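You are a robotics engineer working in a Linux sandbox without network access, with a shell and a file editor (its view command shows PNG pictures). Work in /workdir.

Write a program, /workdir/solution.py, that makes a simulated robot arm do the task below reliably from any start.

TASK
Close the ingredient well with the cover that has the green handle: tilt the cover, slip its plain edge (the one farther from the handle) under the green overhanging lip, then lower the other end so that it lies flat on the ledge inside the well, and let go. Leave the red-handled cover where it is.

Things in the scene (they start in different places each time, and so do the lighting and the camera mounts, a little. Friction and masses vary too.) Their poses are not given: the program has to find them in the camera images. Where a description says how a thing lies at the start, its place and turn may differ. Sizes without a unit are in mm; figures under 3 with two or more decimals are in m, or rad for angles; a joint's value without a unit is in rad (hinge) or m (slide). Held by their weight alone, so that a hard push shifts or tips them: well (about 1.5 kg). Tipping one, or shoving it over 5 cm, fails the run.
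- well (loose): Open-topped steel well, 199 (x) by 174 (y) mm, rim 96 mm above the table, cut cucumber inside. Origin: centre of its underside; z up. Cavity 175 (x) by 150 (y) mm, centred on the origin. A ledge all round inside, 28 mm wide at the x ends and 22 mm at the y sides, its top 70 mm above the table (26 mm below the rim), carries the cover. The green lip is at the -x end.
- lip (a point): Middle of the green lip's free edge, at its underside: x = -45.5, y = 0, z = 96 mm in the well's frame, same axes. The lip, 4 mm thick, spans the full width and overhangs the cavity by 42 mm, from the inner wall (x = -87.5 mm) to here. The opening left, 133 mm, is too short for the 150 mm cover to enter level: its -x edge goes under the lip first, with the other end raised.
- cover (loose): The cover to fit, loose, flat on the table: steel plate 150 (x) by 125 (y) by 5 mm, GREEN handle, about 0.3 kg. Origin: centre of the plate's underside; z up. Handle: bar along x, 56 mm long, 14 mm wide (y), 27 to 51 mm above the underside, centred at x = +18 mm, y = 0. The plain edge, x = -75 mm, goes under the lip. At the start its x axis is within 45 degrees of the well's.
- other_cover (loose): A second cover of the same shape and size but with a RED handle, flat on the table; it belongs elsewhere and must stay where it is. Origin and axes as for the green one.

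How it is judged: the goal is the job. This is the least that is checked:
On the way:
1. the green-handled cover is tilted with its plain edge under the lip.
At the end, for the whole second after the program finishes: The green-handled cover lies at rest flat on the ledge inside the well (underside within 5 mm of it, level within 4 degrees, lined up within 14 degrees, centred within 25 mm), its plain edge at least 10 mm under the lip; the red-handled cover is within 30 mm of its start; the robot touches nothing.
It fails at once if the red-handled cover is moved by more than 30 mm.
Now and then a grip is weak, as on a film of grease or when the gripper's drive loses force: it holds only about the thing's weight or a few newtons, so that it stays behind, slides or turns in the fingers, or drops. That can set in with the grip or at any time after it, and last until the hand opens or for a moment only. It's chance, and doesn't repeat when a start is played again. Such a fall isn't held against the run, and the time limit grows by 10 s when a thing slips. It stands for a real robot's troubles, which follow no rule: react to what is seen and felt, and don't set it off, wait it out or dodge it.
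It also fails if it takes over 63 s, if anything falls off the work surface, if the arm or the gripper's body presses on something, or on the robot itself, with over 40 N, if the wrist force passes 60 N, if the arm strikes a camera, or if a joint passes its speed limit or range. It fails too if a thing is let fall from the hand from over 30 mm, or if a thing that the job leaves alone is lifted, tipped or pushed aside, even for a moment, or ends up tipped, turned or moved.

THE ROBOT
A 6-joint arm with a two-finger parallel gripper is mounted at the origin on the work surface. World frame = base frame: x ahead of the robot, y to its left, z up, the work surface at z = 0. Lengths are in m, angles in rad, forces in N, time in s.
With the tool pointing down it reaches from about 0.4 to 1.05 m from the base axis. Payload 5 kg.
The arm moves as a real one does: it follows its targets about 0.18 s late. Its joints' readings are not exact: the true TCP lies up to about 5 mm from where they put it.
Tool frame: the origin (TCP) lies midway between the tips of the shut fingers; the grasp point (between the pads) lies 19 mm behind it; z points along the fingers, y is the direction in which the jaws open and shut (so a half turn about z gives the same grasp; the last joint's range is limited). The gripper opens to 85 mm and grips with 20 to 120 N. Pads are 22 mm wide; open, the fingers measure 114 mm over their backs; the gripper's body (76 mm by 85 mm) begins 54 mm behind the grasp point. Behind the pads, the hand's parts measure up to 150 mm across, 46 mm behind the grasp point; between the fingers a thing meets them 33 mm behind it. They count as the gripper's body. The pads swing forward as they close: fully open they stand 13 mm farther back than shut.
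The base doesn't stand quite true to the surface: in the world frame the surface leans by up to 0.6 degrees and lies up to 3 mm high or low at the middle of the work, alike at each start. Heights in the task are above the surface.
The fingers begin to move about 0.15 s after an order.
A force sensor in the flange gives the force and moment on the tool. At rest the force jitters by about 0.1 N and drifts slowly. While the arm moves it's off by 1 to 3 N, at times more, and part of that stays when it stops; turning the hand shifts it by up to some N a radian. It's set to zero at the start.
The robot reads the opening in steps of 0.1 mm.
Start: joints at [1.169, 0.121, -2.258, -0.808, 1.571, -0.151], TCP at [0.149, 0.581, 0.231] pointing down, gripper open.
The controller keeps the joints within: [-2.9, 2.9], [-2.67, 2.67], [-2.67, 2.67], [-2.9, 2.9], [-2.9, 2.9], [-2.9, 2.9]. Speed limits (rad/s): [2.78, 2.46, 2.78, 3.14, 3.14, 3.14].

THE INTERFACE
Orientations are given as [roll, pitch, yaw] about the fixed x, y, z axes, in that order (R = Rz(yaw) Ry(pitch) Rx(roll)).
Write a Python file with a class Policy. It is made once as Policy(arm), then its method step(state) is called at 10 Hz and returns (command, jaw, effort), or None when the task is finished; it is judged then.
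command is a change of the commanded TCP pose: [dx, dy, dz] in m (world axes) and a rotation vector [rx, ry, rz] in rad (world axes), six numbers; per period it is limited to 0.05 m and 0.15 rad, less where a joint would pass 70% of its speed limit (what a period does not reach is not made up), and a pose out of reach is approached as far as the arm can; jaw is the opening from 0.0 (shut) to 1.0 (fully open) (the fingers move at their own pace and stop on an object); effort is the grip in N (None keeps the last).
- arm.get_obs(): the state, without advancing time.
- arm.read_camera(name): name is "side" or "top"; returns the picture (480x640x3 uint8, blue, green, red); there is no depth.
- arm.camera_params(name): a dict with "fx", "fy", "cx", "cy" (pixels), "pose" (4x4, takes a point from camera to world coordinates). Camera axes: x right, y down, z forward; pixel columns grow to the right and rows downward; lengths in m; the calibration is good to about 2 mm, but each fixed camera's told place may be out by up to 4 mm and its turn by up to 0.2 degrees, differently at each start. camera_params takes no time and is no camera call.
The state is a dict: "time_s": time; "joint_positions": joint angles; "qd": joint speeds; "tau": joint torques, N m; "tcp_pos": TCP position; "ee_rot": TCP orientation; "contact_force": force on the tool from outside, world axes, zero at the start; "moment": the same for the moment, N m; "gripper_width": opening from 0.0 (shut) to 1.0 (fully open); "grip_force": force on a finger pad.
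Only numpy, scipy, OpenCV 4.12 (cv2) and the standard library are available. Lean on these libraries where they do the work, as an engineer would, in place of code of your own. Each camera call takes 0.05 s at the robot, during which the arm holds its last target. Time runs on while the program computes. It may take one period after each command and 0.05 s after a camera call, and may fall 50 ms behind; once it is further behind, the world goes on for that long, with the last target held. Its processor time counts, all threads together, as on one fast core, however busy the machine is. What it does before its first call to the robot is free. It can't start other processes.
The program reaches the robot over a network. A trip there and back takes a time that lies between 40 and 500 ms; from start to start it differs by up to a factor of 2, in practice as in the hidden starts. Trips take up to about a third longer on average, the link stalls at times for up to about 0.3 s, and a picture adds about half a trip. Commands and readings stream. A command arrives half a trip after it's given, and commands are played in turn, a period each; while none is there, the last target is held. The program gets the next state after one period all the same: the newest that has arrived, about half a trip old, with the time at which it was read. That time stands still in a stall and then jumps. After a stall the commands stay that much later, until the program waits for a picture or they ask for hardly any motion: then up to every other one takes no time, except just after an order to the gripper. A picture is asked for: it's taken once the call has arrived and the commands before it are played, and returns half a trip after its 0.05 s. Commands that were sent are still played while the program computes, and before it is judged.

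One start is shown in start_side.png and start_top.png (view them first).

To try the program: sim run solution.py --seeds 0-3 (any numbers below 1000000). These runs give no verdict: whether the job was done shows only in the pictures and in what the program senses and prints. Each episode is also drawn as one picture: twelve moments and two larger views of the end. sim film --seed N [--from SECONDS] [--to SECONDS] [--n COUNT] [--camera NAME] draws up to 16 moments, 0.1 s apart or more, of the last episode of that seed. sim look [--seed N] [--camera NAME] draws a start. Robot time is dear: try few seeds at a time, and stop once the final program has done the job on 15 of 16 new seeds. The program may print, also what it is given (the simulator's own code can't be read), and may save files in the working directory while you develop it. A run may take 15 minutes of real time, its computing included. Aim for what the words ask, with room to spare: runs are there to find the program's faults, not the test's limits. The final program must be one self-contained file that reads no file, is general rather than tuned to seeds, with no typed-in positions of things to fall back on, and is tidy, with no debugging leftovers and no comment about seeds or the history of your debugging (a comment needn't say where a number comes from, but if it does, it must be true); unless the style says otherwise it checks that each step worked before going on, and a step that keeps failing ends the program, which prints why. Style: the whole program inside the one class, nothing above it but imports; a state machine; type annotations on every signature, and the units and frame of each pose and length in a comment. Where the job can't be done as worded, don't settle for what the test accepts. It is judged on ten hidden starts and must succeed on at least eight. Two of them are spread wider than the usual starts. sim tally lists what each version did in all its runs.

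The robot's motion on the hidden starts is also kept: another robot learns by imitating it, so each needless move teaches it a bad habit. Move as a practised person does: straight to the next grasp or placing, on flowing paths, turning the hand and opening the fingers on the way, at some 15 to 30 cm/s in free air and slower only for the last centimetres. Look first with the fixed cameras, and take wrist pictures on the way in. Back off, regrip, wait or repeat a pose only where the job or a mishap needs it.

View /workdir/start_side.png

View /workdir/start_top.png

```bash
cd /workdir; ls -la; sim --help; sim run --help; sim look --help; sim film --help; python3 -V; nproc
```

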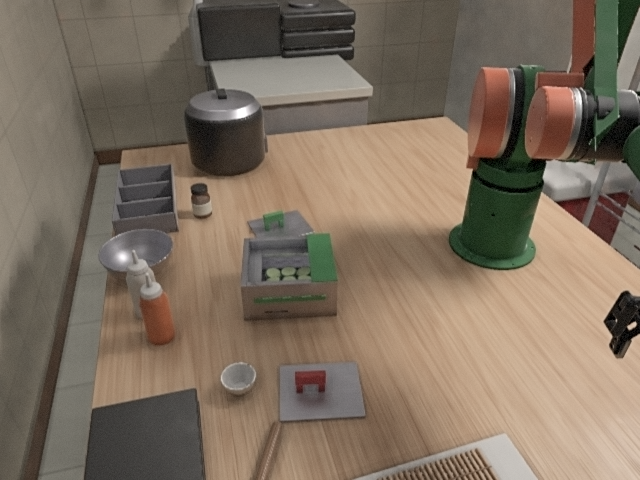

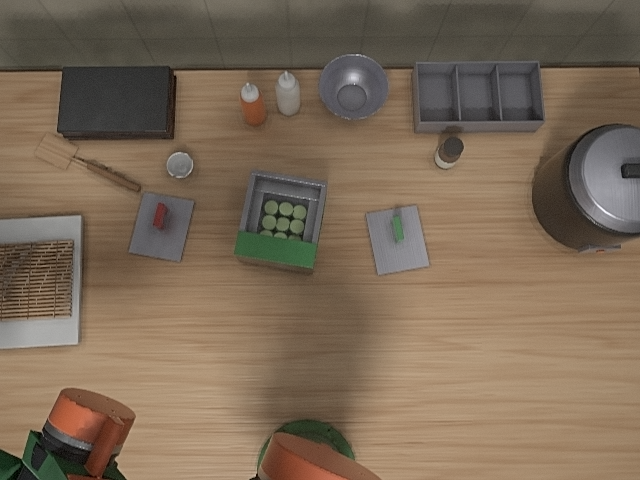

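```text
total 808
drwxr-xr-x  3 agent agent   4096 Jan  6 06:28 .
drwxr-xr-x 23 root  root    4096 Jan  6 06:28 ..
drwxr-xr-x  2 agent agent   4096 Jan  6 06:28 pics
-rw-r--r--  1 agent agent 416574 Jan  1  1970 start_side.png
-rw-r--r--  1 agent agent 393417 Jan  1  1970 start_top.png
usage: sim [-h] {run,look,film,tally} ...

positional arguments:
  {run,look,film,tally}

options:
  -h, --help            show this help message and exit
usage: sim run [-h] [--seeds SEEDS] [--film] program

positional arguments:
  program

options:
  -h, --help     show this help message and exit
  --seeds SEEDS
  --film
usage: sim look [-h] [--seed SEED] [--camera CAMERA]

options:
  -h, --help       show this help message and exit
  --seed SEED
  --camera CAMERA
usage: sim film [-h] [--seed SEED] [--from START] [--to STOP] [--n N]
                [--camera CAMERA]

options:
  -h, --help       show this help message and exit
  --seed SEED
  --from START
  --to STOP
  --n N
  --camera CAMERA
Python 3.13.15
4
```

```bash
cd /workdir; mkdir -p data; cat > grab.py <<'E'
import numpy as np, cv2, pickle, glob, time
class Policy:
    def __init__(s, arm):
        s.arm=arm
    def step(s, st):
        a=s.arm
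        d={'st':st}
        for c in ('top','side'):
            d[c]=a.read_camera(c); d[c+'_p']=a.camera_params(c)
        print(st, a.get_obs()['time_s'], d['top_p'], d['side_p'])
        pickle.dump(d,open('/workdir/data/g%d.pkl'%time.time_ns(),'wb'))
        return None
E
time sim run grab.py --seeds 0-1; ls data pics; sim look --seed 5; sim tally
```

```text
seed 0: ran (2.04 s)
  peaks (forces smoothed over 0.04 s; joint_speed as a share of its limit): {'wrist_N': 0.04, 'joint_speed': 0.0}
  printed:
    {'time_s': 0.0, 'joint_positions': array([ 1.16889029,  0.1212661 , -2.25807961, -0.80825267,  1.57080007,
           -0.15112796]), 'qd': array([ 0.00127587, -0.00076002, -0.00298328, -0.00192175, -0.00225659,
           -0.00011272]), 'tau': array([-7.12399593e-02, -5.25737278e+01,  3.95416207e+01, -9.93949224e+00,
           -2.88946224e-03,  2.14479828e-03]), 'tcp_pos': array([0.14891216, 0.58119334, 0.23112883]), 'ee_rot': array([-3.14154428e+00,  2.92765901e-04,  1.32001825e+00]), 'contact_force': array([0., 0., 0.]), 'moment': array([-6.33589554e-05, -8.91480744e-04,  5.39265973e-04]), 'grip_force': 0.0, 'gripper_width': 1.0001170960187353} 0.6417 {'fx': 534.8253888651012, 'fy': 534.8253888651012, 'cx': 310.4197148912096, 'cy': 241.00761400004765, 'pose': array([[ 0.01228967, -0.98123382,  0.1924296 ,  0.25090886],
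           [-0.99991463, -0.01291383, -0.0019896 ,  0.00310322],
           [ 0.00443727, -0.19238873, -0.98130876,  1.22831602],
           [ 0.        ,  0.        ,  0.        ,  1.        ]])} {'fx': 512.3006303164638, 'fy': 512.3006303164638, 'cx': 316.4938976545618, 'cy': 241.84988600478604, 'pose': array([[-0.97453305,  0.13318274, -0.18040978,  0.68983638],
           [ 0.22420958,  0.56462844, -0.79430774,  0.91694136],
           [-0.00392359, -0.81452875, -0.58010993,  0.75261676],
           [ 0.        ,  0.        ,  0.        ,  1.        ]])}
seed 1: ran (1.96 s)
  peaks (forces smoothed over 0.04 s; joint_speed as a share of its limit): {'wrist_N': 0.04, 'joint_speed': 0.0}
  printed:
    {'time_s': 0.0, 'joint_positions': array([ 1.16890338,  0.1212781 , -2.25809786, -0.8082657 ,  1.57080377,
           -0.15109334]), 'qd': array([-0.00056122,  0.000535  , -0.00259146, -0.00092667,  0.00285544,
            0.00220526]), 'tau': array([-7.00652434e-02, -5.25808313e+01,  3.95443018e+01, -9.93868776e+00,
            3.09662864e-03,  5.02253101e-03]), 'tcp_pos': array([0.1489006 , 0.58118819, 0.23111516]), 'ee_rot': array([-3.14153804e+00,  3.09234913e-04,  1.31999672e+00]), 'contact_force': array([0., 0., 0.]), 'moment': array([0.01033277, 0.00688812, 0.0038935 ]), 'grip_force': 0.0, 'gripper_width': 1.0001170960187353} 0.575 {'fx': 534.8253888651012, 'fy': 534.8253888651012, 'cx': 310.4197148912096, 'cy': 241.00761400004765, 'pose': array([[-0.1255347 , -0.9721323 ,  0.19798949,  0.252717  ],
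           [-0.9920843 ,  0.12237943, -0.02814298,  0.02296835],
           [ 0.00312886, -0.19995518, -0.97980005,  1.21172185],
           [ 0.        ,  0.        ,  0.        ,  1.        ]])} {'fx': 512.3006303164638, 'fy': 512.3006303164638, 'cx': 316.4938976545618, 'cy': 241.84988600478604, 'pose': array([[-0.9660407 ,  0.14905686, -0.21106258,  0.70625209],
           [ 0.25838071,  0.55035597, -0.7939444 ,  0.91456915],
           [-0.00218331, -0.82151711, -0.57017969,  0.74818214],
           [ 0.        ,  0.        ,  0.        ,  1.        ]])}
2 run
data:
g1799216914407494901.pkl
g1799216914443055178.pkl

pics:
picture: /workdir/pics/look_1.png
version 1, grab.py: 2 runs, on seeds 0-1; peak wrist force 0 N, highest fall 0 mm, largest shift of a thing to be left alone 0 mm
The program as it stands hasn't run.

real	0m3.197s
user	0m0.028s
sys	0m0.004s
```

```bash
cd /workdir; sim run grab.py --seeds 2-9 >/dev/null; python3 -c "
import pickle,glob,cv2,numpy as np
D=[pickle.load(open(f,'rb')) for f in sorted(glob.glob('data/g*.pkl'))]
for c in ('top','side'):
  ims=[d[c][100:400,80:560] if c=='top' else d[c][160:460,80:560] for d in D]+[np.zeros((300,480,3),'uint8')]*2
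  cv2.imwrite('m_%s.png'%c,np.vstack([np.hstack(ims[i:i+3]) for i in range(0,12,3)]))
d=D[0]
cv2.imwrite('z.png',np.vstack([cv2.resize(d['top'][150:310,110:460],None,fx=4,fy=4,interpolation=cv2.INTER_CUBIC),cv2.resize(d['side'][190:440,130:480],None,fx=4,fy=4,interpolation=cv2.INTER_CUBIC)]))
"
```

View /workdir/m_top.png

View /workdir/m_side.png

View /workdir/z.png

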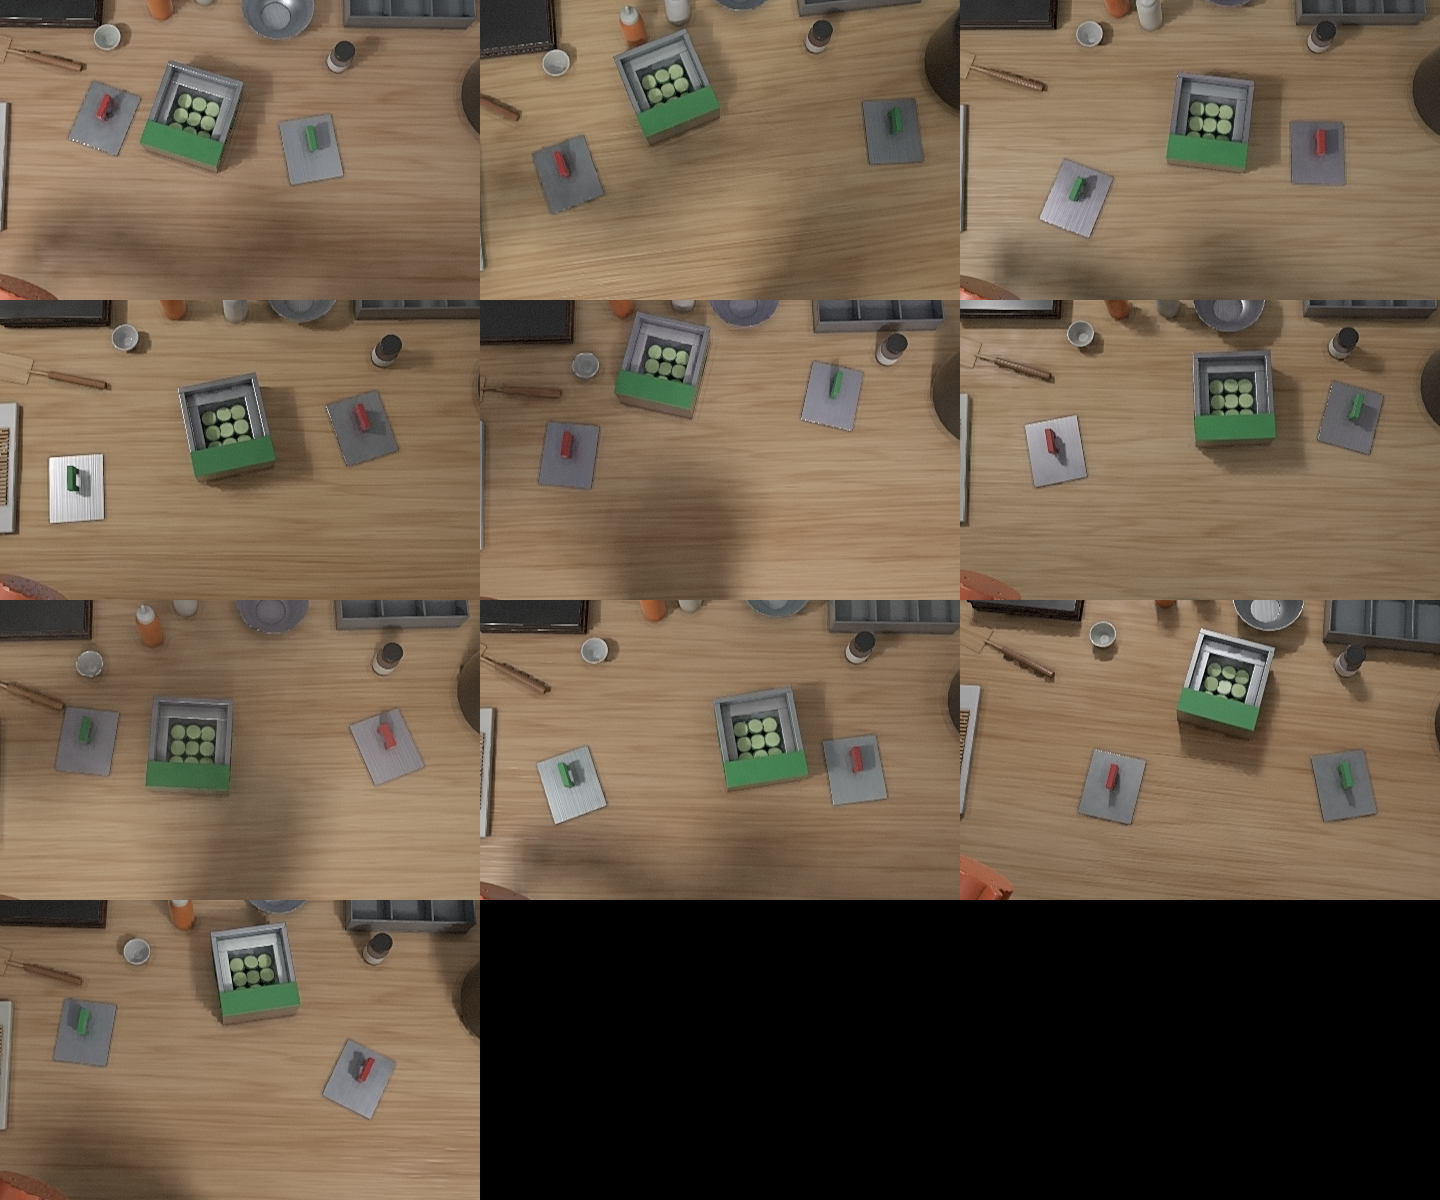

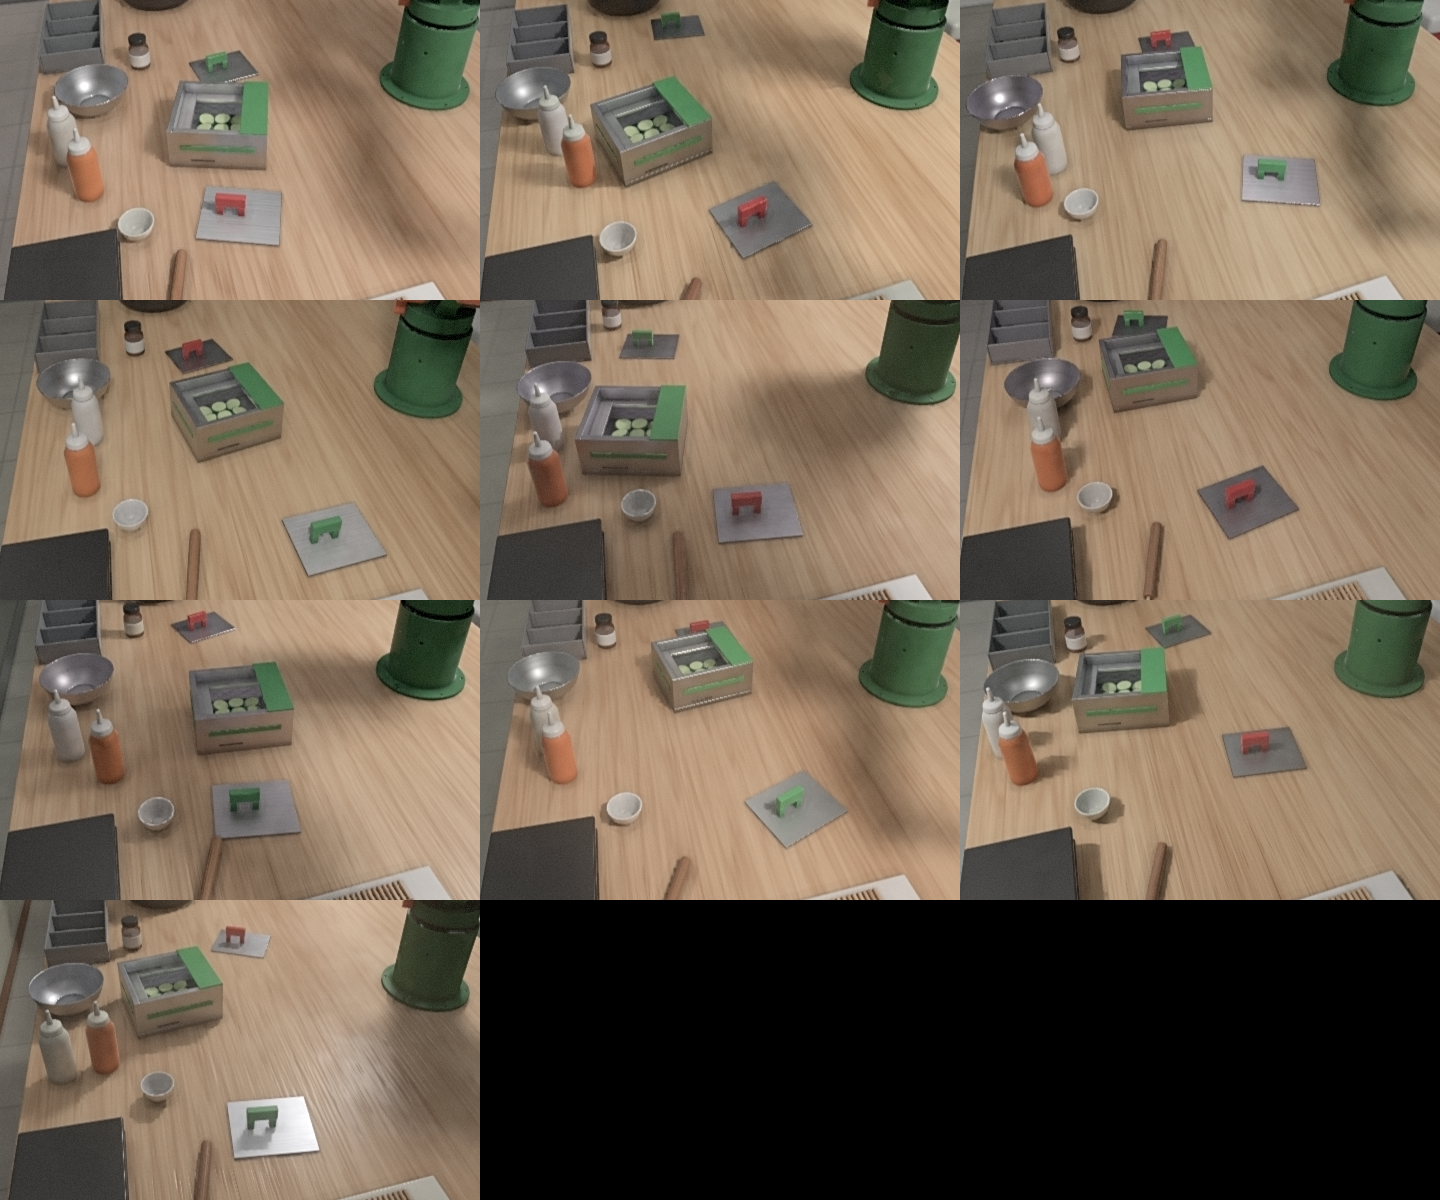

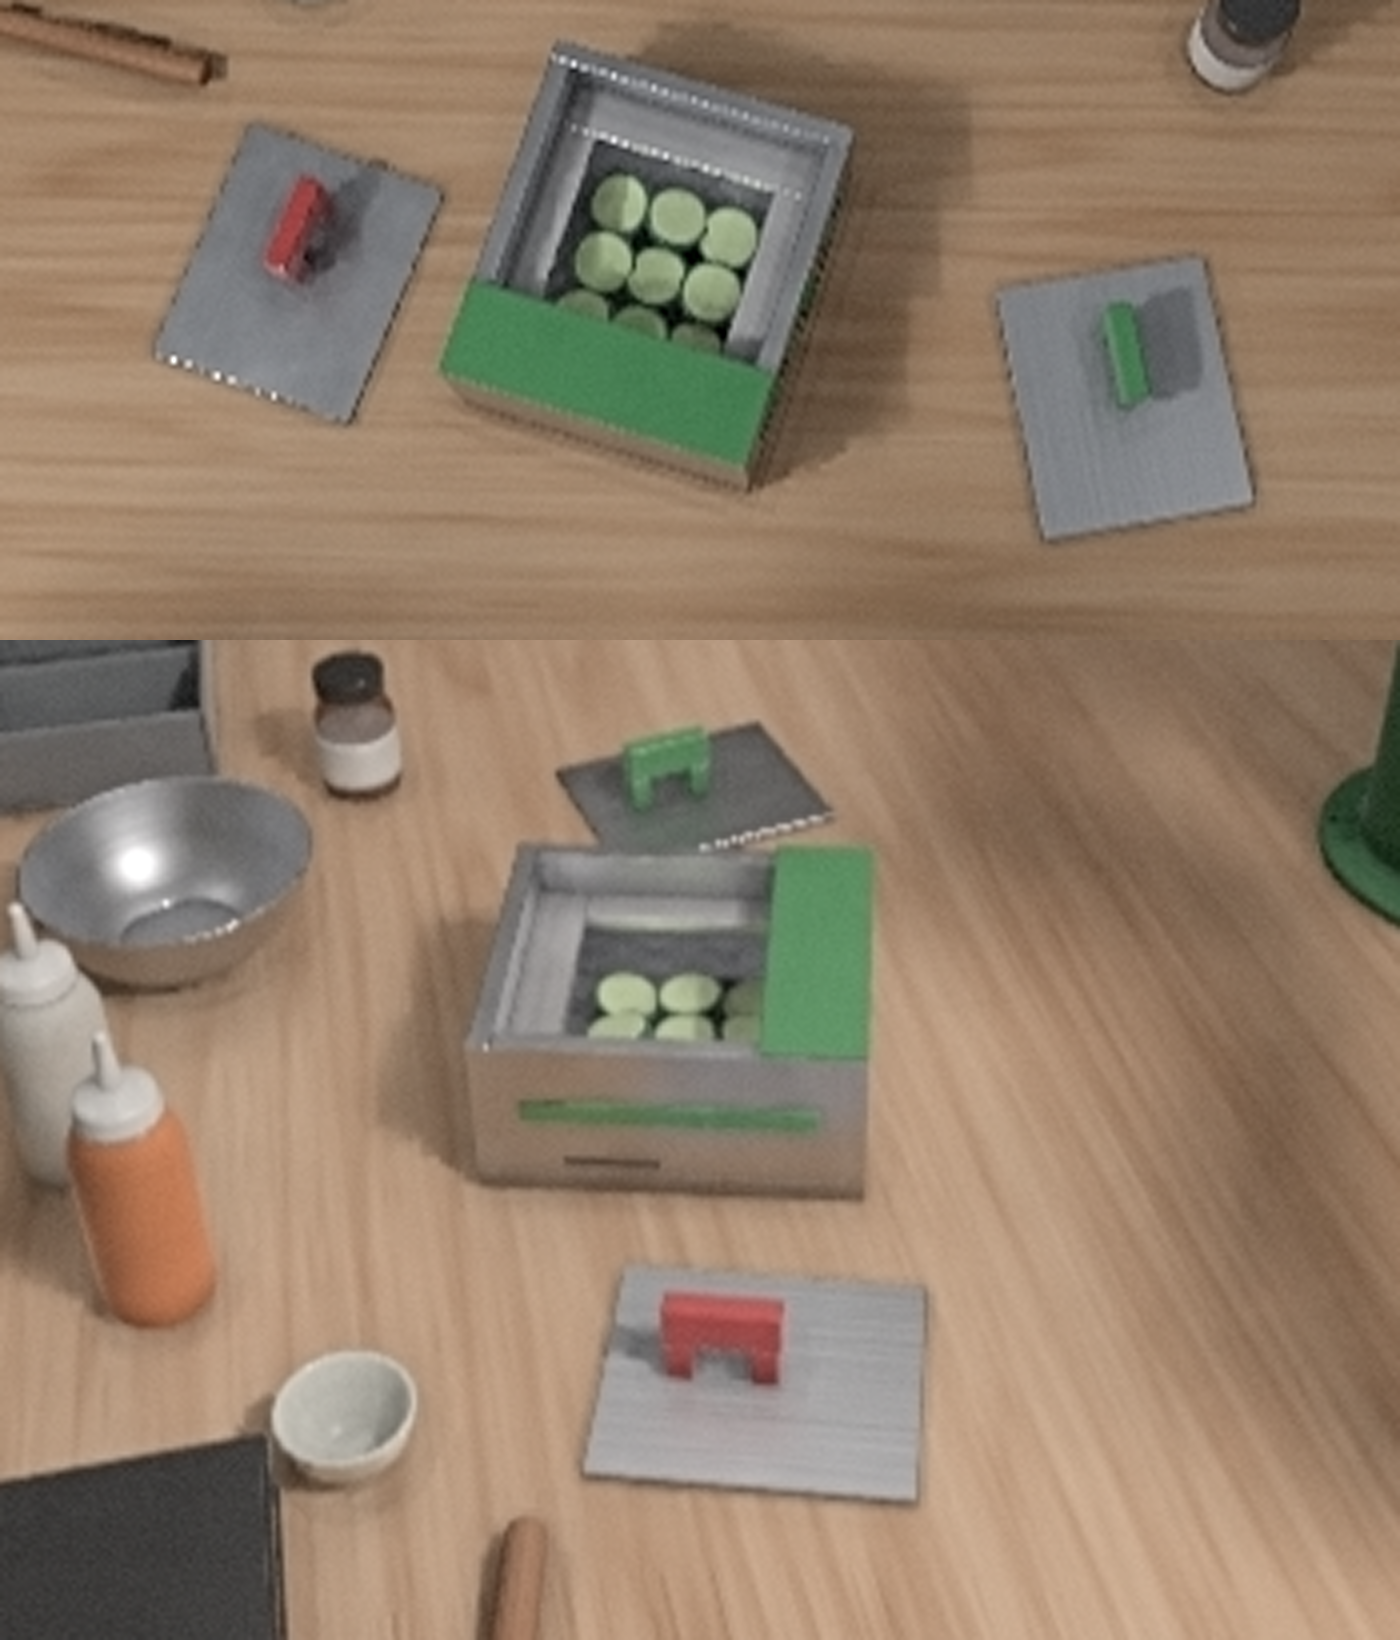

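```bash
cd /workdir; python3 -c "
import scipy,pickle,glob,cv2,numpy as np
print(scipy.__version__,np.__version__)
D=[pickle.load(open(f,'rb')) for f in sorted(glob.glob('data/g*.pkl'))]
rows=[]
for k in (0,3,4,6,7):
  r=[]
  for c in ('top','side'):
    im=D[k][c].astype('float32')+8
    b,g,rr=cv2.split(im)
    gr=(g-np.maximum(b,rr))/g
    w=(rr-b)/(rr+b)
    sl=np.s_[100:340,100:520] if c=='top' else np.s_[170:410,100:520]
    r+= [np.clip(gr[sl]*500,0,255),np.clip(w[sl]*500+60,0,255)]
  rows.append(np.hstack(r))
cv2.imwrite('z.png',np.vstack(rows))
"
```

View /workdir/z.png

```text
1.16.1 2.3.5
[ WARN:0@0.123] global loadsave.cpp:1063 imwrite_ Unsupported depth image for selected encoder is fallbacked to CV_8U.
```

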